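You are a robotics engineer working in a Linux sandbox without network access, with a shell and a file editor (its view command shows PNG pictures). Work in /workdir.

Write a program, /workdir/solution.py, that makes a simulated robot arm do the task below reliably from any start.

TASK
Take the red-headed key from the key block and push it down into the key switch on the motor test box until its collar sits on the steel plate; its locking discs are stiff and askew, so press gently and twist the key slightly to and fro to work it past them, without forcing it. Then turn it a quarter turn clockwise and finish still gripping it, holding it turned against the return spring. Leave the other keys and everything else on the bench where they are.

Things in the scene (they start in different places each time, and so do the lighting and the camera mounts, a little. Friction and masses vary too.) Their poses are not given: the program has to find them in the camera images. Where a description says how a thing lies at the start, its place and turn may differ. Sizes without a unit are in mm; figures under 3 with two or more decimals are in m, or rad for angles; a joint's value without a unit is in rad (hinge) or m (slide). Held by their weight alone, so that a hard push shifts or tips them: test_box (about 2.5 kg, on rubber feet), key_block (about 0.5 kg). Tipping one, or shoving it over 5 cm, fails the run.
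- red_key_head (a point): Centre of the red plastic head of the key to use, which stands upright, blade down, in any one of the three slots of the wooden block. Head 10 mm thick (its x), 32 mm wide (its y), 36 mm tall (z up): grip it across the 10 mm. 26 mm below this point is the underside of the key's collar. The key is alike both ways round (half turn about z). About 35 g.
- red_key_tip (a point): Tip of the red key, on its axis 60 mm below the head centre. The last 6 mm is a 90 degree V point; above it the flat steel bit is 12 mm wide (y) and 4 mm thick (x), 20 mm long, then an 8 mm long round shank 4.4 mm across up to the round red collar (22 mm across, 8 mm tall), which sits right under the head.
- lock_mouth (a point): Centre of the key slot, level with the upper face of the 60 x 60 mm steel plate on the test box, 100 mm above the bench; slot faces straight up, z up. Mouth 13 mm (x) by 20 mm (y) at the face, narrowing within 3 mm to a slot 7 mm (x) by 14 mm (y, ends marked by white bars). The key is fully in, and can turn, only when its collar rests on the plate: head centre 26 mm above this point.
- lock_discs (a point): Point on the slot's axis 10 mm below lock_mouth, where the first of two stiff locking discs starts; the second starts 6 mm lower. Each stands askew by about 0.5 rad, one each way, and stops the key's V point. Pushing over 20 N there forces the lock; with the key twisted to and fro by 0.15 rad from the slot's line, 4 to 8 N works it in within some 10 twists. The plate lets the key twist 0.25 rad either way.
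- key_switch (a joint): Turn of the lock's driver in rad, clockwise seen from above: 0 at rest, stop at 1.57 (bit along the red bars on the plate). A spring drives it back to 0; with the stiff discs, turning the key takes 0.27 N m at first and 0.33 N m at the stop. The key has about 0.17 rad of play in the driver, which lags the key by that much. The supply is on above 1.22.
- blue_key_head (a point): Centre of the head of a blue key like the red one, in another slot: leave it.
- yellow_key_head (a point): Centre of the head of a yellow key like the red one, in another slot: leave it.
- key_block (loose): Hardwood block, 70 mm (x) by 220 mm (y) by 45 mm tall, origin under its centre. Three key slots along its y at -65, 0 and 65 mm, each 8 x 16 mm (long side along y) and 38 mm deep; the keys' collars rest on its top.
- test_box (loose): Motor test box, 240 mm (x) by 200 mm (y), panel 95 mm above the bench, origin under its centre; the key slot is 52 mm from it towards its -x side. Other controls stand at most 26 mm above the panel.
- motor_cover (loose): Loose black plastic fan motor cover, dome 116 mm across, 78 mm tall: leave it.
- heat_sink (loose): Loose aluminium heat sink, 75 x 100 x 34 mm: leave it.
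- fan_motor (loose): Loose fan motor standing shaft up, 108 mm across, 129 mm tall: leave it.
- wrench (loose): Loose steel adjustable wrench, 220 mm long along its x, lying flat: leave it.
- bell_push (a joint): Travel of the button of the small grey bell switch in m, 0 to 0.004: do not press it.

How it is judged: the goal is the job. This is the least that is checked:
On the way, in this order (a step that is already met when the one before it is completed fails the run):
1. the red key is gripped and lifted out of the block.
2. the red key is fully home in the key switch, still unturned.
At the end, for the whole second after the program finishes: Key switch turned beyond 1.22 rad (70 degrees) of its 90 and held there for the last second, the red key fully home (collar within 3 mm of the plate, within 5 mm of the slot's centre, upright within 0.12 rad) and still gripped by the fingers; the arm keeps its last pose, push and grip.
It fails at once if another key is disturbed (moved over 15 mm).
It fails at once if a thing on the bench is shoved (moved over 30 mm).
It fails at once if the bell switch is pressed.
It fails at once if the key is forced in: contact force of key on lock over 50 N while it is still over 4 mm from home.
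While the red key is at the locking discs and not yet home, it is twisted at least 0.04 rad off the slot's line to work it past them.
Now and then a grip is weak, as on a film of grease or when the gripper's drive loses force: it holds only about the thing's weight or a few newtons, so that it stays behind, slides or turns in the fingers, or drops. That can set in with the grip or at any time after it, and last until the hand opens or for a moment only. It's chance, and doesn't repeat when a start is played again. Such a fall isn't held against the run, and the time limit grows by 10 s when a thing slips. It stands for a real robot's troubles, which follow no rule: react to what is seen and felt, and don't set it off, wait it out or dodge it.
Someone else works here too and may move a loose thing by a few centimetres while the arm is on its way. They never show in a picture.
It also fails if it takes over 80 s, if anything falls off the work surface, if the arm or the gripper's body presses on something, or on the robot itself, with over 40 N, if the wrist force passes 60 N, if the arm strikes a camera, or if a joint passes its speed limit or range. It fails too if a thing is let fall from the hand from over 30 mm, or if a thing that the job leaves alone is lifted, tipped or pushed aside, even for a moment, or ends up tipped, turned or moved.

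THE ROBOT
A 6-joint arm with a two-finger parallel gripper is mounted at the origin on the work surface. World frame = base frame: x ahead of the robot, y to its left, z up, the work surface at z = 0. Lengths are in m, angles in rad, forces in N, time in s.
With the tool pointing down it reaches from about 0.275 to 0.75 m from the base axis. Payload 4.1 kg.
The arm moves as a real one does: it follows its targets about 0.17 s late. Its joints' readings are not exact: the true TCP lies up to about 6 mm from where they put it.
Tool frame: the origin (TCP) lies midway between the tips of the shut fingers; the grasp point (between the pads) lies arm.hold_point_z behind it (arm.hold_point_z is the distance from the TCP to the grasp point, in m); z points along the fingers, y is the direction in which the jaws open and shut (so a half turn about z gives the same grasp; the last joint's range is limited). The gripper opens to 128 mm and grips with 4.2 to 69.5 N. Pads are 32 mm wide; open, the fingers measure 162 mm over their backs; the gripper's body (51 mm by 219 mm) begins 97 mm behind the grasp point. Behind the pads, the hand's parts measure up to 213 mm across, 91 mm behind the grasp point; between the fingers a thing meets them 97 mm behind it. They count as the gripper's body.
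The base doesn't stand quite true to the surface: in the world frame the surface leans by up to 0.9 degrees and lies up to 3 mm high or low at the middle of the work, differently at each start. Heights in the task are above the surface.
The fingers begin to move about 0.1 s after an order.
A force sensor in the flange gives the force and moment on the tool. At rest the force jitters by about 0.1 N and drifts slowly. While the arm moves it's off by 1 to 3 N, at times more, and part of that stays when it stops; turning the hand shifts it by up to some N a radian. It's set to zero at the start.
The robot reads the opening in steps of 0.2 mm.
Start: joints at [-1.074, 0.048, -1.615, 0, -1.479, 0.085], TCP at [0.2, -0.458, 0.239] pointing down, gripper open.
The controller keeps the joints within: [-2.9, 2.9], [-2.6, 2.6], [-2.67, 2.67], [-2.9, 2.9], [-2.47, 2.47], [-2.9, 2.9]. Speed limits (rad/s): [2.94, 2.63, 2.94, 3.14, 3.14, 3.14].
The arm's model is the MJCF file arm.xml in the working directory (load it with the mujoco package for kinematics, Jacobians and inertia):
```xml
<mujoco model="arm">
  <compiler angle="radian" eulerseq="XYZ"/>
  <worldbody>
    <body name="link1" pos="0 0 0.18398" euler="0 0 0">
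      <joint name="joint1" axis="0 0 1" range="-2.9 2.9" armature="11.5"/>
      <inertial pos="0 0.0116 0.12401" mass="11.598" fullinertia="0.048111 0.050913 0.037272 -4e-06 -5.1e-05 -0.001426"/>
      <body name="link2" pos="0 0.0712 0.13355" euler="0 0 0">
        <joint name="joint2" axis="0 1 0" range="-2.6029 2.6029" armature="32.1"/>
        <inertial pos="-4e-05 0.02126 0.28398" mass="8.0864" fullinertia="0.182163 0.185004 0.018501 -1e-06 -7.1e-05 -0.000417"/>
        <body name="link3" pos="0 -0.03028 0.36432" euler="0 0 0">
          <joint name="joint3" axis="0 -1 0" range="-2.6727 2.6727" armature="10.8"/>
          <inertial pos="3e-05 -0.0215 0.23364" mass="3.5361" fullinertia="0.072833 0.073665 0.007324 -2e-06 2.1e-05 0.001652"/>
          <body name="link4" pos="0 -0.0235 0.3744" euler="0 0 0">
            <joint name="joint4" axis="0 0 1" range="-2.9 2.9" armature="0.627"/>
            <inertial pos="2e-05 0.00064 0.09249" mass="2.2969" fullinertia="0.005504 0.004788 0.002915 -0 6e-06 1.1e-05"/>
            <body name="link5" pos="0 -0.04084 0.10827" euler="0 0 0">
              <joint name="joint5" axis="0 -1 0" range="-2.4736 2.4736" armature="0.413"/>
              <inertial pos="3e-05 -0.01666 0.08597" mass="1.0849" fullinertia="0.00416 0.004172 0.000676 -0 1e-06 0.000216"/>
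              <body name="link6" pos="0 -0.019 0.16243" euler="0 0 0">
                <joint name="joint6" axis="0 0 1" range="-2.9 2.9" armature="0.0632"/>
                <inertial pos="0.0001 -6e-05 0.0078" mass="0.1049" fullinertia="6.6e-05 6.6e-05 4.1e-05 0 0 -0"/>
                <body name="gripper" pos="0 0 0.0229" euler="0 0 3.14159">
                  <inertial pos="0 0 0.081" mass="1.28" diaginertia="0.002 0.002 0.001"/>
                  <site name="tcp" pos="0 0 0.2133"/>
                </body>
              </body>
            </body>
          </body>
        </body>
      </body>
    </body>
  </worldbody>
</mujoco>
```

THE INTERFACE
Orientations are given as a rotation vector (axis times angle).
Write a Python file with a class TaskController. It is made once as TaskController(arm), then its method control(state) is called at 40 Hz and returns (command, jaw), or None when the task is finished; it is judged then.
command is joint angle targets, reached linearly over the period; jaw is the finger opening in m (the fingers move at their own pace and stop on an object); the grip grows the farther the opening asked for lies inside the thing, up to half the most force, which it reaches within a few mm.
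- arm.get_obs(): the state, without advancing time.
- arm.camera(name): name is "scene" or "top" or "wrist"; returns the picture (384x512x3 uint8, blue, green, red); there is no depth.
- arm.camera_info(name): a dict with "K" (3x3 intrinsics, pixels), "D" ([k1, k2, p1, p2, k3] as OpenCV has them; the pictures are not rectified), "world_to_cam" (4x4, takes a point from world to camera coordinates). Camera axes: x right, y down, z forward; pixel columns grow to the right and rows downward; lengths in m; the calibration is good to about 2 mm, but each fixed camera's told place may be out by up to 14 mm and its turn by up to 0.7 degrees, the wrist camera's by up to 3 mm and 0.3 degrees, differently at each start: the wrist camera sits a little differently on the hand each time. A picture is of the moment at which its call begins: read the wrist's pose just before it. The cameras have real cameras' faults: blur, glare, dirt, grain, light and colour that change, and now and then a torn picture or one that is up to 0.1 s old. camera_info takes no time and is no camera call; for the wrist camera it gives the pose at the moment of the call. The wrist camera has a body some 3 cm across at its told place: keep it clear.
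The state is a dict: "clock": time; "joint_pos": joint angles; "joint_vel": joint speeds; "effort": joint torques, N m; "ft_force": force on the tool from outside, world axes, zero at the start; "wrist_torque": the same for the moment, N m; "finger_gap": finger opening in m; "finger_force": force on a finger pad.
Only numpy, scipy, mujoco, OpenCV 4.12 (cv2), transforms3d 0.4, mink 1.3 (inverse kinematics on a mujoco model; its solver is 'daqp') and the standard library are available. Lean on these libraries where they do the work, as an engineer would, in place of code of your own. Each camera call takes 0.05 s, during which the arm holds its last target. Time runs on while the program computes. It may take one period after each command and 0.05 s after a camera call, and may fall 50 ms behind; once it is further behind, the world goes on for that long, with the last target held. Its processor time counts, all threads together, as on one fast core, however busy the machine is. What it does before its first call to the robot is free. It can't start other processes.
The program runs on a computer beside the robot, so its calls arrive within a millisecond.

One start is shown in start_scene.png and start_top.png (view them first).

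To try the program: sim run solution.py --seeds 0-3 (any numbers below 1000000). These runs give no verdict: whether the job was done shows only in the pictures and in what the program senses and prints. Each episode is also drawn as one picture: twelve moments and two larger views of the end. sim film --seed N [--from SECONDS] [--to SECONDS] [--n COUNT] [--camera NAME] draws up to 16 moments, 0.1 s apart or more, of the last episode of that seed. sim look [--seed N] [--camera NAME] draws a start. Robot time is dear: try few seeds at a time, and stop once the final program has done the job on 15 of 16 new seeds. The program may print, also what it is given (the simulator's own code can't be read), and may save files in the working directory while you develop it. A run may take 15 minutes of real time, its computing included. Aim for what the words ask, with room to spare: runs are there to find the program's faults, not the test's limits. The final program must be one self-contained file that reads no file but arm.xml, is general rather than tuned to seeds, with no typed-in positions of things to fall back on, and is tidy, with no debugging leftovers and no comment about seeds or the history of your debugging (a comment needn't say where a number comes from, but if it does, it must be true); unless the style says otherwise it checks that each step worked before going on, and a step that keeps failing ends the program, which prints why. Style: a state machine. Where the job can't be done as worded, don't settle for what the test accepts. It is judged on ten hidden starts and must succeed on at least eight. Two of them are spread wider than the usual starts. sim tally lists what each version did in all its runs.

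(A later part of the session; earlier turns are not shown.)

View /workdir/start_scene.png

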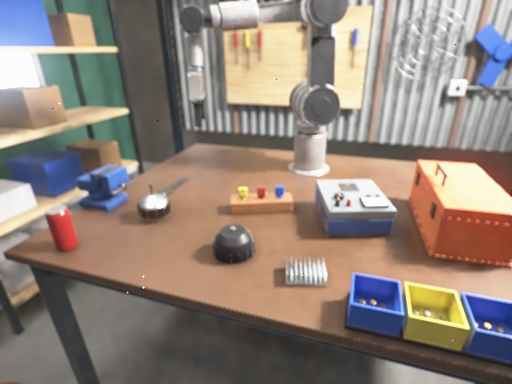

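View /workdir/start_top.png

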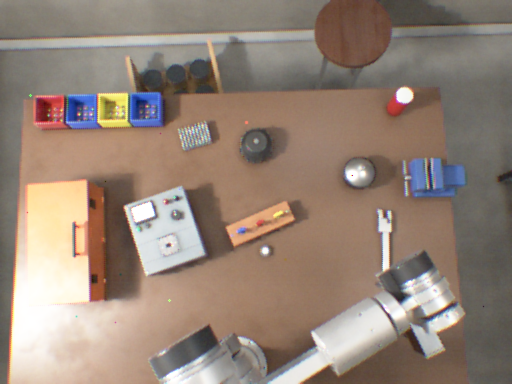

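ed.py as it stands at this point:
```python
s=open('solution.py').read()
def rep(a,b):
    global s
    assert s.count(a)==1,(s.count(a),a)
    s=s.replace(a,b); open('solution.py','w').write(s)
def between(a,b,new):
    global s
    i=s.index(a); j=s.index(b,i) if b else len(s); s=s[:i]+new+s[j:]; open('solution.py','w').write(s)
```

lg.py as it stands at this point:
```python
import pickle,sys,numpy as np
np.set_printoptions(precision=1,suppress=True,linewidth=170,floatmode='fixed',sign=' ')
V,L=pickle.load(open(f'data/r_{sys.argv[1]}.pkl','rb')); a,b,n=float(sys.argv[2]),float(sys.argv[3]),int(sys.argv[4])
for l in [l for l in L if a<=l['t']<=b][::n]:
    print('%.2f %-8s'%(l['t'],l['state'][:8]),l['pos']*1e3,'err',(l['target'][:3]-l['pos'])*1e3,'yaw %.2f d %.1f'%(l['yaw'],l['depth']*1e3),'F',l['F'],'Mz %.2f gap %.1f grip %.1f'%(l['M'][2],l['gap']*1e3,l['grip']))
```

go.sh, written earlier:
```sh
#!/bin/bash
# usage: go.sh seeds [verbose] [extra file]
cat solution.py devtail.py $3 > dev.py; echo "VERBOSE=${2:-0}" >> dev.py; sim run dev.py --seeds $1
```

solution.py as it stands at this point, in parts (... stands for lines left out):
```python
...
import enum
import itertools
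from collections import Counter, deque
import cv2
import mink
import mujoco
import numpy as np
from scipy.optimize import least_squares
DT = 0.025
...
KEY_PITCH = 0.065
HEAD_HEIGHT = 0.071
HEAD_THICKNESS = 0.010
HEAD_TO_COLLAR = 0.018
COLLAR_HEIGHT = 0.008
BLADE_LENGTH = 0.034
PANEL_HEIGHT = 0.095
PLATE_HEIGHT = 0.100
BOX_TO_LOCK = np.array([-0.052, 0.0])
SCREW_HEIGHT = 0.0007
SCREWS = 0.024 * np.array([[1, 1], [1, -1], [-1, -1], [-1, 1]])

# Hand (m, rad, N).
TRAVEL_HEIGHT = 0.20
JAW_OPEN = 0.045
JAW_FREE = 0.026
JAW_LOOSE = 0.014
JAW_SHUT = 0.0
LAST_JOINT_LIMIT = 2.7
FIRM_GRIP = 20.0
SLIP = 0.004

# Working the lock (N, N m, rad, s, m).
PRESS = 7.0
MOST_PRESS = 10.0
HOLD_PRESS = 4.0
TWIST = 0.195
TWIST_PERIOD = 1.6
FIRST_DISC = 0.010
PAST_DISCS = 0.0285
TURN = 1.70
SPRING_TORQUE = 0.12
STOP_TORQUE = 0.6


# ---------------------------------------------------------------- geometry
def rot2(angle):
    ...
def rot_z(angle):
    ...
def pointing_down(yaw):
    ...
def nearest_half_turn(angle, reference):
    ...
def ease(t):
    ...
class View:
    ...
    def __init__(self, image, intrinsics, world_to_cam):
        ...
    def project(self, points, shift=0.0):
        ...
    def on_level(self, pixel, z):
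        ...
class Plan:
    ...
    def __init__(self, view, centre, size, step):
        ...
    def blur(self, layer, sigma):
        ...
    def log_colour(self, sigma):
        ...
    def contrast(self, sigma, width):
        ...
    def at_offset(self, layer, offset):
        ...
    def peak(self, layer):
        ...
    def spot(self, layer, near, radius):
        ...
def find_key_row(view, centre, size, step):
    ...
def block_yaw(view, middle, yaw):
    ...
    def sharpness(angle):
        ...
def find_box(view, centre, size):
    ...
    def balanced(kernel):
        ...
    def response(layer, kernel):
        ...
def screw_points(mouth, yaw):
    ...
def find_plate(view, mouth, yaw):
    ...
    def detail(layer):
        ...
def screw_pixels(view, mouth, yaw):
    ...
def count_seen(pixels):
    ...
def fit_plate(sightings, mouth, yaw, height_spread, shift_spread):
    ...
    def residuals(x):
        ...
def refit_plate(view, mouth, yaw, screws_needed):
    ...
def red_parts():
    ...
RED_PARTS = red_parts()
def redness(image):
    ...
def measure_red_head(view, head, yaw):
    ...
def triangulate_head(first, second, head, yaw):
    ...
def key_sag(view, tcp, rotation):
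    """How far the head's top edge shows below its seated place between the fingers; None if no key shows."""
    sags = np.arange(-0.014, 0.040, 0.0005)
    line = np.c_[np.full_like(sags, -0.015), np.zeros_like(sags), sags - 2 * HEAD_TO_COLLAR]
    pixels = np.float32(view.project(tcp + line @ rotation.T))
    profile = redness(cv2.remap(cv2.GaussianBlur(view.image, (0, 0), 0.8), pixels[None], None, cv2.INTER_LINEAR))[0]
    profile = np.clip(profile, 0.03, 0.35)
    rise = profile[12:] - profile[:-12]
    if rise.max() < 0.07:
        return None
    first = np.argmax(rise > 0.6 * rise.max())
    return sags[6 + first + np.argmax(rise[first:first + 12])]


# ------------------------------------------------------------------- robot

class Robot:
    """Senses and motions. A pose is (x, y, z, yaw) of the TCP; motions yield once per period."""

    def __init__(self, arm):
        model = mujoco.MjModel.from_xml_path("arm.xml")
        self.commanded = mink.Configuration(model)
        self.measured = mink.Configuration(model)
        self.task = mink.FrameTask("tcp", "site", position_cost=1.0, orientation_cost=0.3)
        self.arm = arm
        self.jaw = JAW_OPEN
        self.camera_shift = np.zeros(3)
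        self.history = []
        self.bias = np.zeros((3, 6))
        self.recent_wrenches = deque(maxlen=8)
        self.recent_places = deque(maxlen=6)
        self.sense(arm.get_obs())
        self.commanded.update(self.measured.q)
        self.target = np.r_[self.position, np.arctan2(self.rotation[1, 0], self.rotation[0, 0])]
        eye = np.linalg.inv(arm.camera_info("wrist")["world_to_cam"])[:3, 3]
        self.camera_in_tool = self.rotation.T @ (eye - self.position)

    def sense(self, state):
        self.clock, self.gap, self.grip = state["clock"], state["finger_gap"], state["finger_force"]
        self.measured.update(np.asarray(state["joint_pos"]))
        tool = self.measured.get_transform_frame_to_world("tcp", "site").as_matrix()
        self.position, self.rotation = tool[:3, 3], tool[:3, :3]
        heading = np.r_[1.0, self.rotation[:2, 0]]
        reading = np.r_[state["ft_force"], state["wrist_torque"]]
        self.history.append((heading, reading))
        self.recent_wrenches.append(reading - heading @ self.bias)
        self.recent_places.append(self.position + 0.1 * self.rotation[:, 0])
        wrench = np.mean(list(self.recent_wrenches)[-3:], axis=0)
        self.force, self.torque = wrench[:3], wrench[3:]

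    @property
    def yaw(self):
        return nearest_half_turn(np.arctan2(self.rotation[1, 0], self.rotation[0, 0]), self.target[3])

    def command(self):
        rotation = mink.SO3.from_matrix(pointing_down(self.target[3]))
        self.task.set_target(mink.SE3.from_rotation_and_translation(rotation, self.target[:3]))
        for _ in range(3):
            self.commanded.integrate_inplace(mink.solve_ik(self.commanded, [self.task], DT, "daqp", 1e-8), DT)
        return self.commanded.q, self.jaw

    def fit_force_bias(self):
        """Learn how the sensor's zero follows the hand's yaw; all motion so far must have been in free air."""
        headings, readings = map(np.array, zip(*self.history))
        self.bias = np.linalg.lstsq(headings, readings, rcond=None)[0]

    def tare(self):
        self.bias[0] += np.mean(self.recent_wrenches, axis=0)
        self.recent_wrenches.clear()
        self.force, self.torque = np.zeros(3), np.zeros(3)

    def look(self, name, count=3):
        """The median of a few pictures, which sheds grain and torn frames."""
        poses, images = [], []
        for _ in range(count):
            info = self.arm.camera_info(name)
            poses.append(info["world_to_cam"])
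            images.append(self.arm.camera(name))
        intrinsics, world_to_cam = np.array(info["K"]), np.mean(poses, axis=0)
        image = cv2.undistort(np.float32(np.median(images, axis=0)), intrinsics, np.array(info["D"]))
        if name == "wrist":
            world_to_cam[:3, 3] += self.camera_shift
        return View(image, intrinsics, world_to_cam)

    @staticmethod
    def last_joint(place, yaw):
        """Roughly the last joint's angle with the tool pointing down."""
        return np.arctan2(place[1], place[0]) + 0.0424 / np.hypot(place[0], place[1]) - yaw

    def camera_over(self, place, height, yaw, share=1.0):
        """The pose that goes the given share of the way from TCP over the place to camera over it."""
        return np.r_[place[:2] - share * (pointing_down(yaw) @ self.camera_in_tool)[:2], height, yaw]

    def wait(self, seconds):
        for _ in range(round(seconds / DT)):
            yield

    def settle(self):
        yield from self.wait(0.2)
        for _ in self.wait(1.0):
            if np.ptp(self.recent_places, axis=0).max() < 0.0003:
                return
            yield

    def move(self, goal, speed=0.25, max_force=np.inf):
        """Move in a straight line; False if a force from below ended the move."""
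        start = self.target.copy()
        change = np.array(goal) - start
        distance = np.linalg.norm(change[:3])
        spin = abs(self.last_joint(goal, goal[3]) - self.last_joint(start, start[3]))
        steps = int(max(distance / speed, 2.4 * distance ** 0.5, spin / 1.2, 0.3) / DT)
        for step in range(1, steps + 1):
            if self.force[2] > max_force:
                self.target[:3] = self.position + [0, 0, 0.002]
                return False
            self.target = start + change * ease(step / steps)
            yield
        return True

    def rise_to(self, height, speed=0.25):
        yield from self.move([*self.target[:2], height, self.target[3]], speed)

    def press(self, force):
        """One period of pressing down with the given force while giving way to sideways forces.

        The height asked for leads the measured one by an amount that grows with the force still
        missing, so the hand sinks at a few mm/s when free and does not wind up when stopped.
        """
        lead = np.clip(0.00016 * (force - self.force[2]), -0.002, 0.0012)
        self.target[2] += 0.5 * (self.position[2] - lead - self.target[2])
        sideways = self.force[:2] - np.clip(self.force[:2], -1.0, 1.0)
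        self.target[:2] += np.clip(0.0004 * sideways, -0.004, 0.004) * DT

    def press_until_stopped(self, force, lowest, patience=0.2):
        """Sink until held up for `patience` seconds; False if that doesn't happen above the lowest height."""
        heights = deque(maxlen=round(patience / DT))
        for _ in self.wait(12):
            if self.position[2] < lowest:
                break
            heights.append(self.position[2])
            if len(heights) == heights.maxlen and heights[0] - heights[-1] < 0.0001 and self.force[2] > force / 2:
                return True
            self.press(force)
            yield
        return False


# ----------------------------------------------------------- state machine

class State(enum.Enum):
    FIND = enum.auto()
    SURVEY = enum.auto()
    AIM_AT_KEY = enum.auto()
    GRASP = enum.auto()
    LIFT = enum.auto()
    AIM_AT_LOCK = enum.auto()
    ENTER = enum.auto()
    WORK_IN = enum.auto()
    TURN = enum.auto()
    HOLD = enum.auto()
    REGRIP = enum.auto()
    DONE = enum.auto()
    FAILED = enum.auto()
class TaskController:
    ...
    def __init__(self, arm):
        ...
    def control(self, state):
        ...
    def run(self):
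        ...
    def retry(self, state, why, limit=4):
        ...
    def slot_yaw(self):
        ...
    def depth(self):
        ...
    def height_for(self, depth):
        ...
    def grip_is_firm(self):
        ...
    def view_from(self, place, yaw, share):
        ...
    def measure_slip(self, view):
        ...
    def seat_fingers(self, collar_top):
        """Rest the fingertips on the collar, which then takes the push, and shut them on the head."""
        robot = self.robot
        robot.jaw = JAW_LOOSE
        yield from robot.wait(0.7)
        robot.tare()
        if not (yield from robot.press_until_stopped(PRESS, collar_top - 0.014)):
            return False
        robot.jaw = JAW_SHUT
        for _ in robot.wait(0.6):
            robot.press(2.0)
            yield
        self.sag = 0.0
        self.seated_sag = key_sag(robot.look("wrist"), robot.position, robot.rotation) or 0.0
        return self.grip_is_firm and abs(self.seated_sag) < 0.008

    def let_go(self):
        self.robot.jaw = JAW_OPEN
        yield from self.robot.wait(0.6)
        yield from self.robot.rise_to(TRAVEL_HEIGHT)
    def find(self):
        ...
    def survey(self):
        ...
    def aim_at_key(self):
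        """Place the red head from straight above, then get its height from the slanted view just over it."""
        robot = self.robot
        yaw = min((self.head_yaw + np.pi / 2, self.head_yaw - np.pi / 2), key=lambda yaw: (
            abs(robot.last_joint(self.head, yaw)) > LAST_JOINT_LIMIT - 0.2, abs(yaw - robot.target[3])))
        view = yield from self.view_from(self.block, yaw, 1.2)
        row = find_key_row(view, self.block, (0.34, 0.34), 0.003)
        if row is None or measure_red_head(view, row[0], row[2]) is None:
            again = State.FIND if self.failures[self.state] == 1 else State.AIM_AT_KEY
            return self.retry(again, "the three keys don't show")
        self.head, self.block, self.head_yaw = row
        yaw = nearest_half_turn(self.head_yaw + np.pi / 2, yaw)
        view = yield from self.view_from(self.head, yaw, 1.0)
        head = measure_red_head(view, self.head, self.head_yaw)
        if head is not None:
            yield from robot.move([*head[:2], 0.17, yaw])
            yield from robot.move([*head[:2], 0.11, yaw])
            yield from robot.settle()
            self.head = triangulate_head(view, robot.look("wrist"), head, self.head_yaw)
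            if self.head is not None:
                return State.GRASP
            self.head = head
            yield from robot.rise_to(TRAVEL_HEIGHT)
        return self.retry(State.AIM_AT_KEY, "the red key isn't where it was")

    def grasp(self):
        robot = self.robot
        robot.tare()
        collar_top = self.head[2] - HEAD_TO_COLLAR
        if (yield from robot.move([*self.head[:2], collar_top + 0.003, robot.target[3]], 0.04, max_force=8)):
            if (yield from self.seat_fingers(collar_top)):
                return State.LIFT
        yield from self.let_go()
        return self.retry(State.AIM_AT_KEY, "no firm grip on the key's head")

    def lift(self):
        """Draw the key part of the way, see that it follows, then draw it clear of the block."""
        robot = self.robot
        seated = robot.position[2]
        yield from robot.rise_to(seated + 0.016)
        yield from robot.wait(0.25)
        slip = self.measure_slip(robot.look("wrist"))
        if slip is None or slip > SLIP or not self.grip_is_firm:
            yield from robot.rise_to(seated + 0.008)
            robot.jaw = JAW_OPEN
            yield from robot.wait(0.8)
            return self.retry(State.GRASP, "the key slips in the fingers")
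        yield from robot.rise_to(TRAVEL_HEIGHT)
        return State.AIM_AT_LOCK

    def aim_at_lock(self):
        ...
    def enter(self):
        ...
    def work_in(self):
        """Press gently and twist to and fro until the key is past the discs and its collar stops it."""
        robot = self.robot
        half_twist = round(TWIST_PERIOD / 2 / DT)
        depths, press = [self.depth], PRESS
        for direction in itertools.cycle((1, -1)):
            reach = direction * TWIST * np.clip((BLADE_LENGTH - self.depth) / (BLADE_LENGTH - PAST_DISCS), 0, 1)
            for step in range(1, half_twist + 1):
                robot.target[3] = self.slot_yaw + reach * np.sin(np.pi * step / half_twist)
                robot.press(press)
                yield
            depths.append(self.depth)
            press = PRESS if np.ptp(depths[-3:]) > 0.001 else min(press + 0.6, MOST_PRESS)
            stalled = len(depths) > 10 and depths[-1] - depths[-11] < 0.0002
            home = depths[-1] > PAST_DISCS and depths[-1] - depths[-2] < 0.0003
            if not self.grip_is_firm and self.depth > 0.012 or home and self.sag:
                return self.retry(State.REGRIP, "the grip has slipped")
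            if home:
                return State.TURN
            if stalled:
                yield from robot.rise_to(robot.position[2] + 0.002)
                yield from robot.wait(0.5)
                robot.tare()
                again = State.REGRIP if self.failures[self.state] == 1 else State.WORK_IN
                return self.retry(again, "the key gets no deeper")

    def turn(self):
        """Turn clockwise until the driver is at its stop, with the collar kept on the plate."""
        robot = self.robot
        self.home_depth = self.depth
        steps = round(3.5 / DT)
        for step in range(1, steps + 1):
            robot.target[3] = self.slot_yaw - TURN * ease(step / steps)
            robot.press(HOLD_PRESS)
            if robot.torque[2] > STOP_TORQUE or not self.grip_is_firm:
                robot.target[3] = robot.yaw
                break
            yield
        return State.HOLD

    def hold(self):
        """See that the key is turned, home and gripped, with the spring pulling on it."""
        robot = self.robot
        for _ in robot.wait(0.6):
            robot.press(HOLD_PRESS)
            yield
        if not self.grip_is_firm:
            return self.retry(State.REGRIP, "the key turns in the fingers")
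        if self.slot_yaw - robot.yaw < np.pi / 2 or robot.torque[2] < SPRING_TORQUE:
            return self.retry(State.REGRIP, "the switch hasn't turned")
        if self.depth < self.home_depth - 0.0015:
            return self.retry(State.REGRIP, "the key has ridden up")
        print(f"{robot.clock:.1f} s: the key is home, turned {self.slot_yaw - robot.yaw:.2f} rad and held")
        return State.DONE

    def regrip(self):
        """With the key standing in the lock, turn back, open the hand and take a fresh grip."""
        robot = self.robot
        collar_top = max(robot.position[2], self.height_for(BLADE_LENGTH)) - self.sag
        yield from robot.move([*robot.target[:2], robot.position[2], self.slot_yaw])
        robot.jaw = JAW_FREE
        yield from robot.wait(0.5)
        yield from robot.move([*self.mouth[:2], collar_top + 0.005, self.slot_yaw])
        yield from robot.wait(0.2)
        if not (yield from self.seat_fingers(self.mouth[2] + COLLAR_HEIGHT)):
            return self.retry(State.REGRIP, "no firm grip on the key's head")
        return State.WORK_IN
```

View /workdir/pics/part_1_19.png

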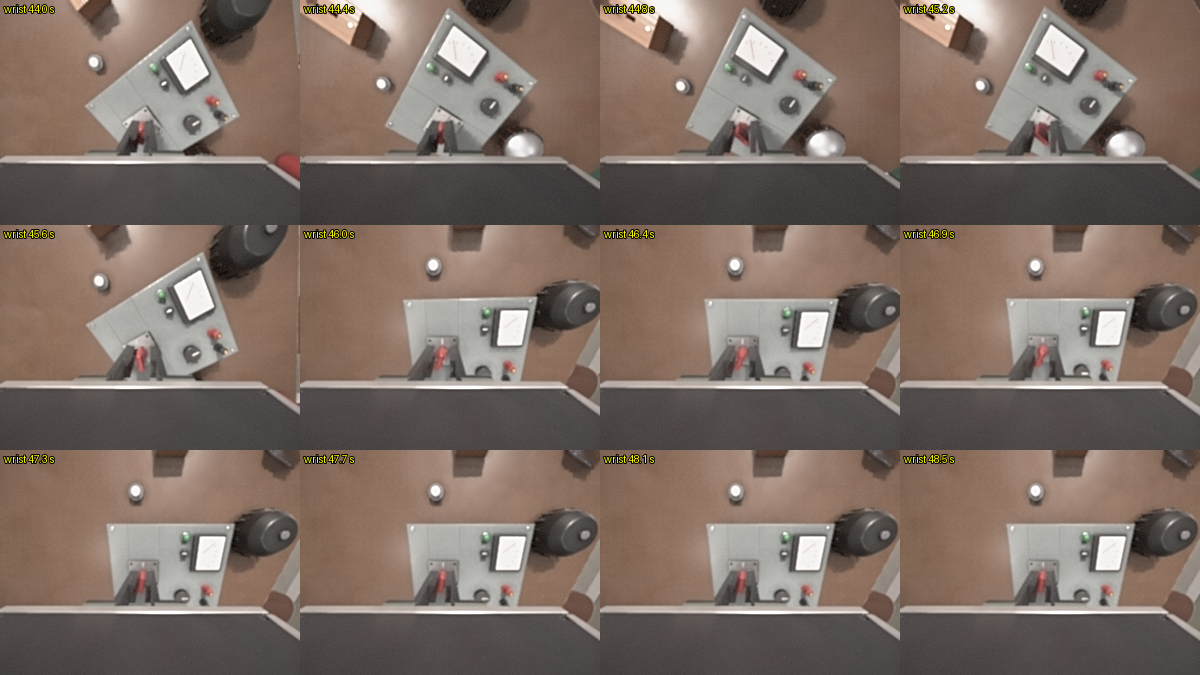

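```bash
cd /workdir; python3 - <<'E'
import pickle,glob,numpy as np
for f in sorted(glob.glob('data/r_*.pkl')):
    V,L=pickle.load(open(f,'rb')); W=[l for l in L if l['state']=='WORK_IN' and l['t']<58]
    if len(W)<100: continue
    d=np.array([l['depth'] for l in W]); F=np.array([l['F'][2] for l in W]); e=np.array([l['target'][2]-l['pos'][2] for l in W])*1e3
    print(f[7:12],'%.1fs'%(len(W)/40),' '.join('%.1f/%.1f/%.2f'%(F[k:k+64].mean(),F[k:k+64].max(),e[k:k+64].mean()) for k in range(0,len(W)-64,64) if d[k+64]-d[k]<.0008))
E
```

```text
08782 17.6s 7.9/12.5/0.01 8.5/13.2/-0.09 9.0/14.0/-0.15
11871 12.0s 
14872 29.6s 7.7/11.5/0.12 7.9/11.3/0.15 8.2/10.8/0.19 8.5/11.7/0.23 7.6/11.8/0.85 5.2/7.9/-0.28 6.5/10.5/-0.07 7.1/10.6/0.01 7.2/10.3/0.03 7.4/10.9/0.06
17621 11.2s 7.1/15.2/0.02
20280 20.0s 6.3/11.3/0.01 5.5/9.2/-0.48 1.4/4.0/0.06
26341 14.4s 7.8/11.3/0.08 7.0/11.1/0.01
47088 11.2s 
57246 14.4s 8.2/11.9/0.05 8.4/12.6/-0.11
57885 14.4s 6.9/11.0/-0.01 6.4/9.3/-0.08
64584 12.8s 
67208 15.2s 6.8/11.0/-0.03 7.4/10.9/0.06 6.3/9.7/-0.10
78787 12.0s 6.7/10.1/-0.04 8.4/11.9/0.08
87629 13.6s 7.5/10.8/0.05 7.9/9.4/0.14
88209 12.8s 7.3/9.7/0.06 8.1/11.9/0.04
95371 9.6s 
96620 17.6s 6.8/13.3/-0.03 6.7/9.6/-0.04 7.9/12.1/0.00 8.9/12.7/-0.02
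```

```bash
cd /workdir; python3 - <<'E'
from ed import *
rep('''        yield from robot.wait(0.7)
        robot.tare()
''','''        yield from robot.wait(0.6)
        if robot.grip > 0.5:  # The head stands askew and would wedge: square it first.
            for robot.jaw in (JAW_SHUT, JAW_LOOSE):
                yield from robot.wait(0.5)
        robot.tare()
''')
rep("for _ in self.wait(12):","for _ in self.wait(2 + (self.position[2] - lowest) / 0.003):")
between("        if slip is None or slip > SLIP","        yield from robot.rise_to(TRAVEL_HEIGHT)\n        return State.AIM_AT_LOCK",'''        if slip is None or slip > 1.5 * SLIP or not self.grip_is_firm:
            yield from robot.press_until_stopped(PRESS, seated + 0.004)
            robot.jaw = JAW_OPEN
            yield from robot.wait(0.6)
            return self.retry(State.GRASP, "the key slips in the fingers")
''')
rep("PAST_DISCS = 0.0285","PAST_DISCS = 0.029")
between("            home = depths[-1]","    def turn(self)",'''            patience = 2 if self.depth > BLADE_LENGTH - 0.002 else 5
            home = self.depth > PAST_DISCS and np.ptp(depths[-patience:]) < 0.0003
            if (not self.grip_is_firm and self.depth > 0.012) or (home and self.sag):
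                return self.retry(State.REGRIP, "the grip has slipped")
            if home:
                return State.TURN
            if stalled:
                return self.retry(State.REGRIP, "the key gets no deeper")

''')
rep('''            if robot.torque[2] > STOP_TORQUE or not self.grip_is_firm:
''','''            if not self.grip_is_firm:
                return self.retry(State.REGRIP, "the key turns in the fingers")
            if robot.torque[2] > STOP_TORQUE:
''')
E
cat > xb.py <<'E'

class TaskController(TaskController):
    # gripper drive reads weak from the carry on, until the hand opens
    _weak=False; _done=False
    def control(s,st):
        if s._weak: st=dict(st,finger_force=2.)
        out=super().control(st)
        if out is None: return None
        if s.state==State.AIM_AT_LOCK and not s._done: s._weak=s._done=True
        if out[1]>.011: s._weak=False
        return out
E
./go.sh 19 0 xa.py; ./go.sh 20 0 xb.py
```

```text
seed 19: ran (59.17 s, 1.44 s of it while the program computed)
  peaks (forces smoothed over 0.04 s; joint_speed as a share of its limit): {'wrist_N': 12.2, 'joint_speed': 0.7}
  printed:
    id 88209
    18.3 s, LIFT: the key slips in the fingers; on to GRASP
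    47.3 s, TURN: the key turns in the fingers; on to REGRIP
    57.9 s: the key is home, turned 1.70 rad and held
    END DONE work 18.9s maxFz 12.9 maxFxy 4.2 | turn Fxy 4.2 Mz 0.37 | end depth 35.0 turned 1.70 Mz 0.35 gap 10.0 grip 45 F [-0.7  1.2  6.4] off [-0.6  0.7]
seed 19 drawn, picture: /workdir/pics/film_28_19.png
1 run
seed 20: ran (54.55 s, 1.65 s of it while the program computed)
  peaks (forces smoothed over 0.04 s; joint_speed as a share of its limit): {'wrist_N': 11.55, 'joint_speed': 0.7}; upsets: ['test_box was moved 26 mm at 3.9 s']
  printed:
    id 96773
    26.2 s, WORK_IN: the grip has slipped; on to REGRIP
    32.7 s, REGRIP: no firm grip on the key's head; on to REGRIP
    38.2 s, REGRIP: no firm grip on the key's head; on to REGRIP
    53.2 s: the key is home, turned 1.70 rad and held
    END DONE work 11.1s maxFz 8.9 maxFxy 2.9 | turn Fxy 3.2 Mz 0.35 | end depth 34.8 turned 1.70 Mz 0.33 gap 10.0 grip 42 F [1.1 2.3 3.7] off [0.7 0.1]
seed 20 drawn, picture: /workdir/pics/film_29_20.png
1 run
```

```bash
cd /workdir; python3 lg.py 96773 25.5 50 16; python3 - <<'E'
from solution import *
import pickle
V,L=pickle.load(open('data/r_96773.pkl','rb'))
for v in V[-5:]: print(v['t'],key_sag(View(np.float32(v['img']),v['K'],np.c_[v['R'],v['tt']]),v['pos'],v['rot']))
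cv2.imwrite('m.png',np.hstack([cv2.resize(v['img'][185:275,210:300],(400,400),interpolation=cv2.INTER_CUBIC) for v in V[-4:]]))
E
```

View /workdir/m.png

```text
25.50 WORK_IN  [ 553.6  163.7  128.4] err [-0.0 -0.0 -0.9] yaw 1.29 d 10.6 F [ 0.3 -0.1  0.7] Mz 0.00 gap 10.0 grip 2.0
25.90 WORK_IN  [ 553.6  163.7  126.5] err [-0.1 -0.1 -0.9] yaw 1.46 d 12.5 F [ 0.4  0.7  0.4] Mz 0.00 gap 10.0 grip 2.0
26.30 REGRIP   [ 553.7  163.7  124.7] err [-0.1 -0.0  0.2] yaw 1.31 d 14.3 F [ 0.5  0.9  1.1] Mz -0.00 gap 10.0 grip 2.0
26.70 REGRIP   [ 553.2  163.5  124.6] err [ 0.3  0.1  0.7] yaw 1.28 d 14.5 F [ 0.4  0.3  1.0] Mz 0.01 gap 24.4 grip 0.0
27.10 REGRIP   [ 553.4  163.6  125.1] err [ 0.2  0.1  3.8] yaw 1.28 d 13.9 F [ 0.4  0.1  0.9] Mz 0.00 gap 26.0 grip 0.0
27.50 REGRIP   [ 554.0  163.9  130.8] err [-0.4 -0.2 -0.6] yaw 1.28 d 8.2 F [ 0.0  0.2  0.4] Mz -0.00 gap 26.0 grip 0.0
27.90 REGRIP   [ 553.9  163.8  130.8] err [-0.4 -0.2 -0.6] yaw 1.28 d 8.2 F [-0.0  0.9  1.5] Mz 0.04 gap 14.2 grip 3.3
28.30 REGRIP   [ 553.7  163.7  130.5] err [-0.2 -0.1 -0.2] yaw 1.28 d 8.6 F [-0.1  3.7  4.0] Mz 0.07 gap 9.7 grip 34.6
28.70 REGRIP   [ 553.2  163.5  129.8] err [ 0.4  0.2  0.4] yaw 1.28 d 9.2 F [ 0.5  0.6  0.7] Mz 0.02 gap 13.2 grip 0.1
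29.10 REGRIP   [ 553.2  163.5  129.8] err [ 0.4  0.1 -1.0] yaw 1.28 d 9.2 F [ 0.0 -0.1  0.1] Mz -0.00 gap 13.9 grip 0.0
29.50 REGRIP   [ 553.4  163.6  127.6] err [ 0.2  0.1 -1.0] yaw 1.28 d 11.4 F [-0.5 -0.3  0.2] Mz -0.00 gap 13.9 grip 0.1
29.90 REGRIP   [ 553.5  163.7  125.6] err [ 0.0 -0.0 -0.9] yaw 1.28 d 13.5 F [-0.3 -0.5  0.7] Mz -0.00 gap 13.9 grip 0.1
30.30 REGRIP   [ 553.6  163.7  123.7] err [-0.0 -0.0 -0.9] yaw 1.28 d 15.4 F [-0.6 -0.4  0.6] Mz -0.02 gap 13.9 grip 0.2
30.70 REGRIP   [ 553.6  163.6  121.8] err [-0.0  0.0 -0.9] yaw 1.27 d 17.3 F [-0.5 -0.4  0.6] Mz -0.01 gap 13.9 grip 0.2
31.10 REGRIP   [ 553.6  163.7  119.9] err [-0.1 -0.0 -0.8] yaw 1.27 d 19.2 F [-0.7 -0.4  1.3] Mz -0.01 gap 13.9 grip 0.7
31.50 REGRIP   [ 553.7  163.7  118.7] err [-0.2 -0.1 -0.5] yaw 1.27 d 20.3 F [-0.4  0.0  3.5] Mz -0.00 gap 13.9 grip 1.6
31.90 REGRIP   [ 553.7  163.7  118.1] err [-0.2 -0.1 -0.3] yaw 1.28 d 20.9 F [-0.3  0.4  5.1] Mz -0.00 gap 13.9 grip 2.3
32.30 REGRIP   [ 553.7  163.9  118.0] err [-0.2 -0.2  0.6] yaw 1.27 d 21.1 F [-0.1  4.6  5.6] Mz 0.04 gap 10.0 grip 38.6
32.70 REGRIP   [ 553.6  163.6  117.9] err [ 0.0  0.3  0.2] yaw 1.27 d 21.1 F [ 0.2  0.0  3.1] Mz 0.04 gap 10.0 grip 7.2
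33.25 REGRIP   [ 553.5  163.8  118.0] err [ 0.0  0.1 -0.1] yaw 1.27 d 21.0 F [ 0.5 -0.3  2.3] Mz 0.03 gap 10.0 grip 7.2
33.65 REGRIP   [ 553.4  163.8  117.8] err [ 0.2  0.1  0.2] yaw 1.27 d 21.3 F [-0.3 -0.5 -0.3] Mz -0.02 gap 26.0 grip 0.0
34.05 REGRIP   [ 553.6  163.9  122.0] err [-0.1 -0.3  0.9] yaw 1.27 d 17.1 F [ 0.1 -0.7 -0.2] Mz -0.01 gap 26.0 grip 0.0
34.45 REGRIP   [ 553.7  164.0  123.3] err [-0.2 -0.3 -0.4] yaw 1.28 d 15.8 F [-0.4 -0.3 -0.3] Mz -0.00 gap 14.2 grip 0.5
34.85 REGRIP   [ 553.7  163.8  123.2] err [-0.2 -0.1 -0.3] yaw 1.28 d 15.9 F [-0.4 -0.2 -0.3] Mz -0.01 gap 12.5 grip 0.9
35.25 REGRIP   [ 553.7  163.7  123.1] err [-0.1 -0.1 -0.1] yaw 1.28 d 16.0 F [-0.4  0.2  2.5] Mz 0.01 gap 9.7 grip 34.7
35.65 REGRIP   [ 553.4  163.4  122.6] err [ 0.2  0.2  0.3] yaw 1.27 d 16.4 F [-0.4 -0.5 -0.3] Mz -0.02 gap 13.9 grip 0.0
36.05 REGRIP   [ 553.2  163.4  121.2] err [ 0.4  0.3 -0.9] yaw 1.27 d 17.9 F [ 0.0  0.1  0.3] Mz -0.00 gap 13.9 grip 0.1
36.45 REGRIP   [ 553.5  163.5  119.2] err [ 0.0  0.1 -0.9] yaw 1.27 d 19.9 F [-0.2 -0.1  0.4] Mz -0.01 gap 13.9 grip 0.1
36.85 REGRIP   [ 553.8  163.6  117.5] err [-0.2  0.1 -0.7] yaw 1.27 d 21.6 F [-0.0  0.4  2.3] Mz -0.00 gap 13.9 grip 1.0
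37.25 REGRIP   [ 553.8  163.6  116.7] err [-0.2  0.0 -0.3] yaw 1.27 d 22.4 F [-0.1  0.9  4.7] Mz 0.00 gap 13.9 grip 2.1
37.65 REGRIP   [ 553.8  163.6  116.5] err [-0.2  0.0  0.5] yaw 1.27 d 22.6 F [ 0.1  1.0  5.7] Mz 0.00 gap 13.9 grip 2.6
38.05 REGRIP   [ 553.7  163.7  116.4] err [-0.1  0.1  0.2] yaw 1.28 d 22.6 F [ 0.6  1.1  3.1] Mz 0.02 gap 9.7 grip 39.9
38.60 REGRIP   [ 553.6  163.7  116.4] err [-0.0  0.0  0.0] yaw 1.28 d 22.6 F [ 2.5  0.7  2.7] Mz 0.03 gap 10.0 grip 39.9
39.00 REGRIP   [ 553.0  163.5  116.4] err [ 0.6  0.2  0.0] yaw 1.28 d 22.6 F [-0.2  0.5  0.5] Mz 0.01 gap 26.0 grip 0.0
39.40 REGRIP   [ 553.0  163.5  117.4] err [ 0.5  0.1  4.0] yaw 1.28 d 21.7 F [-0.0  0.1 -0.3] Mz 0.00 gap 26.0 grip 0.0
39.80 REGRIP   [ 553.8  163.9  121.7] err [-0.3 -0.2 -0.3] yaw 1.28 d 17.3 F [-0.5  0.3 -0.1] Mz -0.01 gap 16.5 grip 0.0
40.20 REGRIP   [ 553.7  163.8  121.7] err [-0.2 -0.2 -0.7] yaw 1.28 d 17.4 F [ 0.0  0.0  0.0] Mz 0.00 gap 13.9 grip 0.0
40.60 REGRIP   [ 553.4  163.7  120.4] err [ 0.2 -0.0 -1.0] yaw 1.28 d 18.7 F [ 0.5 -0.1  0.0] Mz 0.00 gap 13.9 grip 0.0
41.00 REGRIP   [ 553.5  163.7  118.4] err [ 0.0 -0.0 -0.9] yaw 1.27 d 20.7 F [ 0.3 -0.1  0.6] Mz 0.00 gap 13.9 grip 0.0
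41.40 REGRIP   [ 553.7  163.8  116.8] err [-0.1 -0.1 -0.7] yaw 1.27 d 22.3 F [ 0.2  0.2  2.7] Mz -0.00 gap 13.9 grip 1.1
41.80 REGRIP   [ 553.8  163.7  116.1] err [-0.2 -0.1 -0.3] yaw 1.27 d 23.0 F [ 0.6  0.3  5.1] Mz -0.01 gap 13.9 grip 2.3
42.20 REGRIP   [ 553.7  163.7  115.9] err [-0.1 -0.1  0.3] yaw 1.28 d 23.1 F [ 1.9 -0.8  3.1] Mz 0.00 gap 10.0 grip 42.1
42.60 WORK_IN  [ 553.7  163.7  115.9] err [ 0.1 -0.0 -0.2] yaw 1.28 d 23.1 F [ 2.3 -0.3  3.1] Mz 0.01 gap 10.0 grip 42.1
43.15 WORK_IN  [ 553.8  163.7  115.9] err [ 0.2 -0.0 -0.1] yaw 1.42 d 23.2 F [ 1.1 -0.3  6.7] Mz -0.03 gap 10.0 grip 42.1
43.55 WORK_IN  [ 553.8  163.7  116.0] err [ 0.1 -0.1 -0.2] yaw 1.38 d 23.0 F [ 1.2  0.5  5.9] Mz -0.01 gap 10.0 grip 42.1
43.95 WORK_IN  [ 553.7  163.6  115.7] err [ 0.3  0.0 -0.5] yaw 1.13 d 23.4 F [ 1.9  0.9  4.2] Mz 0.05 gap 10.0 grip 42.1
44.35 WORK_IN  [ 553.9  163.7  115.1] err [ 0.2 -0.0 -0.5] yaw 1.17 d 23.9 F [-0.3  0.6  4.6] Mz -0.01 gap 10.0 grip 42.1
44.75 WORK_IN  [ 554.0  163.7  115.1] err [ 0.1 -0.0  0.1] yaw 1.42 d 24.0 F [-0.3  0.8  8.6] Mz -0.06 gap 10.0 grip 42.2
45.15 WORK_IN  [ 554.1  163.7  115.1] err [ 0.1 -0.0 -0.0] yaw 1.38 d 24.0 F [ 0.4  0.4  8.3] Mz -0.03 gap 10.0 grip 42.2
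45.55 WORK_IN  [ 553.9  163.7  114.7] err [ 0.3 -0.0 -0.9] yaw 1.13 d 24.4 F [ 0.0  1.3  2.6] Mz 0.03 gap 10.0 grip 42.1
45.95 WORK_IN  [ 554.0  163.7  113.0] err [ 0.1  0.0 -0.6] yaw 1.17 d 26.1 F [-0.1  1.5  3.3] Mz -0.02 gap 10.0 grip 42.1
46.35 WORK_IN  [ 554.1  163.8  111.7] err [ 0.0  0.1 -0.6] yaw 1.42 d 27.3 F [-0.6  1.9  2.9] Mz -0.06 gap 10.0 grip 42.1
46.75 WORK_IN  [ 554.1  163.8  110.3] err [ 0.0  0.3 -0.8] yaw 1.38 d 28.7 F [-0.5  2.3  1.4] Mz -0.01 gap 10.0 grip 42.0
47.15 WORK_IN  [ 554.2  163.8  108.3] err [-0.0  0.5 -0.7] yaw 1.13 d 30.8 F [-0.4  1.8  2.0] Mz 0.05 gap 10.0 grip 42.0
47.55 WORK_IN  [ 554.1  164.2  106.7] err [ 0.0  0.2 -0.8] yaw 1.17 d 32.4 F [ 0.4 -0.2  1.0] Mz 0.03 gap 10.0 grip 42.0
47.95 WORK_IN  [ 554.0  164.2  104.4] err [ 0.1  0.2 -0.8] yaw 1.32 d 34.7 F [ 0.1 -0.5  2.7] Mz -0.01 gap 10.0 grip 42.1
48.35 WORK_IN  [ 554.2  164.2  104.3] err [-0.1  0.1 -0.1] yaw 1.31 d 34.7 F [ 0.2 -0.8  6.7] Mz 0.00 gap 10.0 grip 42.1
48.75 WORK_IN  [ 554.3  164.3  104.3] err [-0.2  0.1 -0.1] yaw 1.28 d 34.7 F [ 0.6 -0.9  6.4] Mz 0.01 gap 10.0 grip 42.1
49.15 TURN     [ 554.3  164.2  104.3] err [-0.2  0.1  0.1] yaw 1.28 d 34.8 F [ 0.4 -0.9  6.4] Mz 0.00 gap 10.0 grip 42.1
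49.55 TURN     [ 554.3  164.3  104.3] err [-0.2  0.1  0.4] yaw 1.27 d 34.8 F [ 0.9 -0.7  6.3] Mz 0.00 gap 10.0 grip 42.1
49.95 TURN     [ 554.3  164.3  104.3] err [-0.2  0.1  0.4] yaw 1.20 d 34.8 F [-0.2 -0.2  6.3] Mz 0.02 gap 10.0 grip 42.1
20.025 -0.00249999999999999
21.35 -0.0009999999999999887
32.725 -0.010999999999999998
38.2 -0.010999999999999998
42.6 -0.007999999999999995
```

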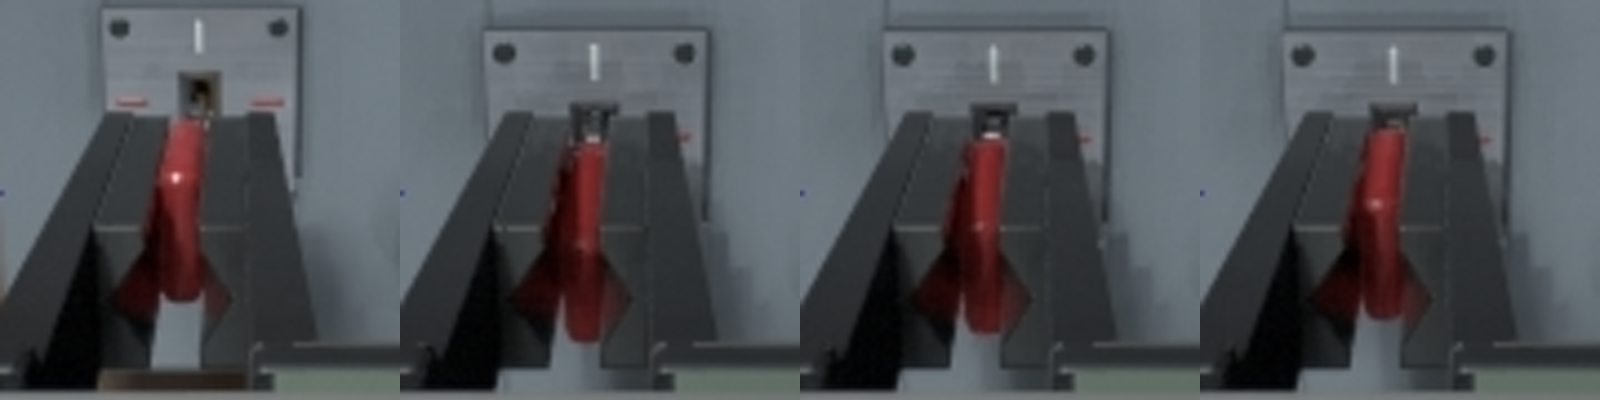

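```bash
cd /workdir; python3 - <<'E'
from ed import *
rep("    REGRIP = enum.auto()\n","    RECLOSE = enum.auto()\n    REGRIP = enum.auto()\n")
rep('''        self.sag = 0.0
        self.seated_sag = key_sag(robot.look("wrist"), robot.position, robot.rotation) or 0.0
        return self.grip_is_firm and abs(self.seated_sag) < 0.008
''','''        self.sag = 0.0
        return self.grip_is_firm

    def note_seat(self):
        """Remember how the key, just gripped upright on its collar, shows; False if it is off centre."""
        self.seated_sag = key_sag(self.robot.look("wrist"), self.robot.position, self.robot.rotation) or 0.0
        return abs(self.seated_sag) < 0.009
''')
rep("            if (yield from self.seat_fingers(collar_top)):","            if (yield from self.seat_fingers(collar_top)) and self.note_seat():")
between("            if (not self.grip_is_firm and self.depth","            if stalled:",'''            if home:
                slip = self.measure_slip(robot.look("wrist"))
                if self.grip_is_firm and abs(slip) < SLIP and not self.sag:
                    return State.TURN
                return self.retry(State.REGRIP, "the key has shifted in the fingers")
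            if not self.grip_is_firm:
                return self.retry(State.RECLOSE, "the grip has gone weak")
''')
rep('''    def regrip(self):''','''    def reclose(self):
        """Open and shut the hand with the fingertips on the collar, so that the part-inserted key can't lean."""
        robot = self.robot
        yield from robot.press_until_stopped(PRESS, self.mouth[2] + COLLAR_HEIGHT / 2)
        for robot.jaw in (JAW_ON_COLLAR, JAW_SHUT):
            for _ in robot.wait(0.6):
                robot.press(HOLD_PRESS)
                yield
        return State.WORK_IN if self.grip_is_firm else self.retry(State.REGRIP, "the grip is still weak")

    def regrip(self):''')
rep("JAW_LOOSE = 0.014\n","JAW_ON_COLLAR = 0.017\nJAW_LOOSE = 0.014\n")
rep('''            return self.retry(State.REGRIP, "no firm grip on the key's head")
''','''            return self.retry(State.REGRIP, "no firm grip on the key's head")
        if self.depth > PAST_DISCS and not self.note_seat():
            return self.retry(State.REGRIP, "the key is off centre in the fingers")
''')
E
./go.sh 20 0 xb.py; ./go.sh 21-32 0 | grep -v -e drawn -e printed
```

```text
seed 20: ran (43.4 s, 1.05 s of it while the program computed)
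  peaks (forces smoothed over 0.04 s; joint_speed as a share of its limit): {'wrist_N': 10.87, 'joint_speed': 0.7}; upsets: ['test_box was moved 26 mm at 3.3 s']
  printed:
    id 96773
    25.4 s, WORK_IN: the grip has gone weak; on to RECLOSE
    42.1 s: the key is home, turned 1.70 rad and held
    END DONE work 14.2s maxFz 11.4 maxFxy 3.0 | turn Fxy 1.6 Mz 0.36 | end depth 35.3 turned 1.70 Mz 0.35 gap 10.0 grip 36 F [-0.1  1.2  5.9] off [0.1 0.4]
seed 20 drawn, picture: /workdir/pics/film_30_20.png
1 run
seed 21: ran (42.76 s, 1.36 s of it while the program computed)
  peaks (forces smoothed over 0.04 s; joint_speed as a share of its limit): {'wrist_N': 11.78, 'joint_speed': 0.7}
    id 73461
    41.5 s: the key is home, turned 1.70 rad and held
    END DONE work 15.8s maxFz 12.3 maxFxy 4.8 | turn Fxy 5.6 Mz 0.33 | end depth 36.0 turned 1.70 Mz 0.32 gap 10.0 grip 51 F [1.5 2.7 4.2] off [1.  0.7]
seed 22: ran (51.01 s, 1.66 s of it while the program computed)
  peaks (forces smoothed over 0.04 s; joint_speed as a share of its limit): {'wrist_N': 13.36, 'joint_speed': 0.69}
    id 67732
    36.5 s, WORK_IN: the key has shifted in the fingers; on to REGRIP
    40.6 s, REGRIP: no firm grip on the key's head; on to REGRIP
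    49.7 s: the key is home, turned 1.70 rad and held
    END DONE work 15.8s maxFz 14.7 maxFxy 2.7 | turn Fxy 3.2 Mz 0.35 | end depth 34.8 turned 1.70 Mz 0.34 gap 10.0 grip 59 F [-1.5 -0.1  4.1] off [-0.6 -0.1]
seed 23: ran (44.82 s, 1.47 s of it while the program computed)
  peaks (forces smoothed over 0.04 s; joint_speed as a share of its limit): {'wrist_N': 11.56, 'joint_speed': 0.69}; upsets: ['test_box was moved 27 mm at 3.8 s']
    id 70224
    43.5 s: the key is home, turned 1.70 rad and held
    END DONE work 16.8s maxFz 12.1 maxFxy 3.0 | turn Fxy 2.9 Mz 0.34 | end depth 36.5 turned 1.70 Mz 0.33 gap 10.0 grip 59 F [-0.6 -0.9  5.8] off [0.9 0.7]
seed 24: ran (40.48 s, 1.4 s of it while the program computed)
  peaks (forces smoothed over 0.04 s; joint_speed as a share of its limit): {'wrist_N': 11.33, 'joint_speed': 0.69}; upsets: ['test_box was moved 35 mm at 2.5 s']
    id 32077
    39.2 s: the key is home, turned 1.70 rad and held
    END DONE work 14.9s maxFz 10.0 maxFxy 3.1 | turn Fxy 3.5 Mz 0.34 | end depth 35.0 turned 1.70 Mz 0.32 gap 9.7 grip 67 F [-0.2  0.8  4. ] off [-0.4  0.7]
seed 25: ran (42.67 s, 1.37 s of it while the program computed)
  peaks (forces smoothed over 0.04 s; joint_speed as a share of its limit): {'wrist_N': 11.96, 'joint_speed': 0.7}
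    id 39721
    41.4 s: the key is home, turned 1.70 rad and held
    END DONE work 15.0s maxFz 10.4 maxFxy 3.3 | turn Fxy 3.3 Mz 0.36 | end depth 35.9 turned 1.70 Mz 0.34 gap 10.0 grip 60 F [ 1.6 -0.4  3.7] off [0.6 0.4]
seed 26: ran (42.16 s, 1.41 s of it while the program computed)
  peaks (forces smoothed over 0.04 s; joint_speed as a share of its limit): {'wrist_N': 12.47, 'joint_speed': 0.69}
    id 89847
    40.9 s: the key is home, turned 1.70 rad and held
    END DONE work 15.8s maxFz 12.7 maxFxy 3.7 | turn Fxy 3.7 Mz 0.35 | end depth 35.1 turned 1.70 Mz 0.35 gap 10.0 grip 58 F [-0.8 -0.7  5.8] off [0.3 0.4]
seed 27: ran (39.14 s, 1.49 s of it while the program computed)
  peaks (forces smoothed over 0.04 s; joint_speed as a share of its limit): {'wrist_N': 11.55, 'joint_speed': 0.69}; upsets: ['test_box was moved 32 mm at 2.7 s']
    id 67437
    37.8 s: the key is home, turned 1.70 rad and held
    END DONE work 13.2s maxFz 12.0 maxFxy 4.9 | turn Fxy 3.9 Mz 0.35 | end depth 34.0 turned 1.70 Mz 0.35 gap 10.0 grip 61 F [0.4 3.  4.3] off [0.5 0.5]
seed 28: ran (56.32 s, 1.62 s of it while the program computed)
  peaks (forces smoothed over 0.04 s; joint_speed as a share of its limit): {'wrist_N': 13.24, 'joint_speed': 0.7}
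    id 81636
    19.2 s, GRASP: no firm grip on the key's head; on to AIM_AT_KEY
    55.0 s: the key is home, turned 1.70 rad and held
    END DONE work 17.4s maxFz 12.7 maxFxy 3.8 | turn Fxy 2.2 Mz 0.37 | end depth 35.2 turned 1.70 Mz 0.35 gap 9.7 grip 65 F [-0.5 -0.9  6.7] off [0.6 1. ]
seed 29: ran (45.23 s, 1.48 s of it while the program computed)
  peaks (forces smoothed over 0.04 s; joint_speed as a share of its limit): {'wrist_N': 14.14, 'joint_speed': 0.69}
    id 60044
    20.3 s, AIM_AT_LOCK: the lock isn't where it was; on to AIM_AT_LOCK
    43.9 s: the key is home, turned 1.70 rad and held
    END DONE work 16.5s maxFz 15.1 maxFxy 5.4 | turn Fxy 5.7 Mz 0.36 | end depth 35.6 turned 1.70 Mz 0.34 gap 9.7 grip 64 F [3.4 0.4 4.1] off [ 1.3 -0.2]
seed 30: ran (43.18 s, 1.43 s of it while the program computed)
  peaks (forces smoothed over 0.04 s; joint_speed as a share of its limit): {'wrist_N': 10.81, 'joint_speed': 0.69}
    id 09428
    41.9 s: the key is home, turned 1.70 rad and held
    END DONE work 16.6s maxFz 10.4 maxFxy 5.0 | turn Fxy 4.6 Mz 0.32 | end depth 33.8 turned 1.70 Mz 0.30 gap 10.0 grip 65 F [-0.2 -4.1  4.1] off [0.7 0.5]
seed 31: ran (39.12 s, 1.29 s of it while the program computed)
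  peaks (forces smoothed over 0.04 s; joint_speed as a share of its limit): {'wrist_N': 10.57, 'joint_speed': 0.7}; upsets: ['test_box was moved 18 mm at 3.0 s']
    id 66963
    37.8 s: the key is home, turned 1.70 rad and held
    END DONE work 13.6s maxFz 8.2 maxFxy 3.4 | turn Fxy 2.5 Mz 0.34 | end depth 35.9 turned 1.70 Mz 0.32 gap 9.7 grip 68 F [0.3 1.2 4. ] off [0.7 0.3]
seed 32: ran (52.68 s, 1.52 s of it while the program computed)
  peaks (forces smoothed over 0.04 s; joint_speed as a share of its limit): {'wrist_N': 11.25, 'joint_speed': 0.7}
    id 51281
    16.3 s, GRASP: no firm grip on the key's head; on to AIM_AT_KEY
    51.4 s: the key is home, turned 1.70 rad and held
    END DONE work 16.5s maxFz 10.4 maxFxy 3.8 | turn Fxy 4.7 Mz 0.37 | end depth 36.7 turned 1.70 Mz 0.36 gap 9.7 grip 72 F [2.3 2.5 4.9] off [1.  0.5]
12 run
```

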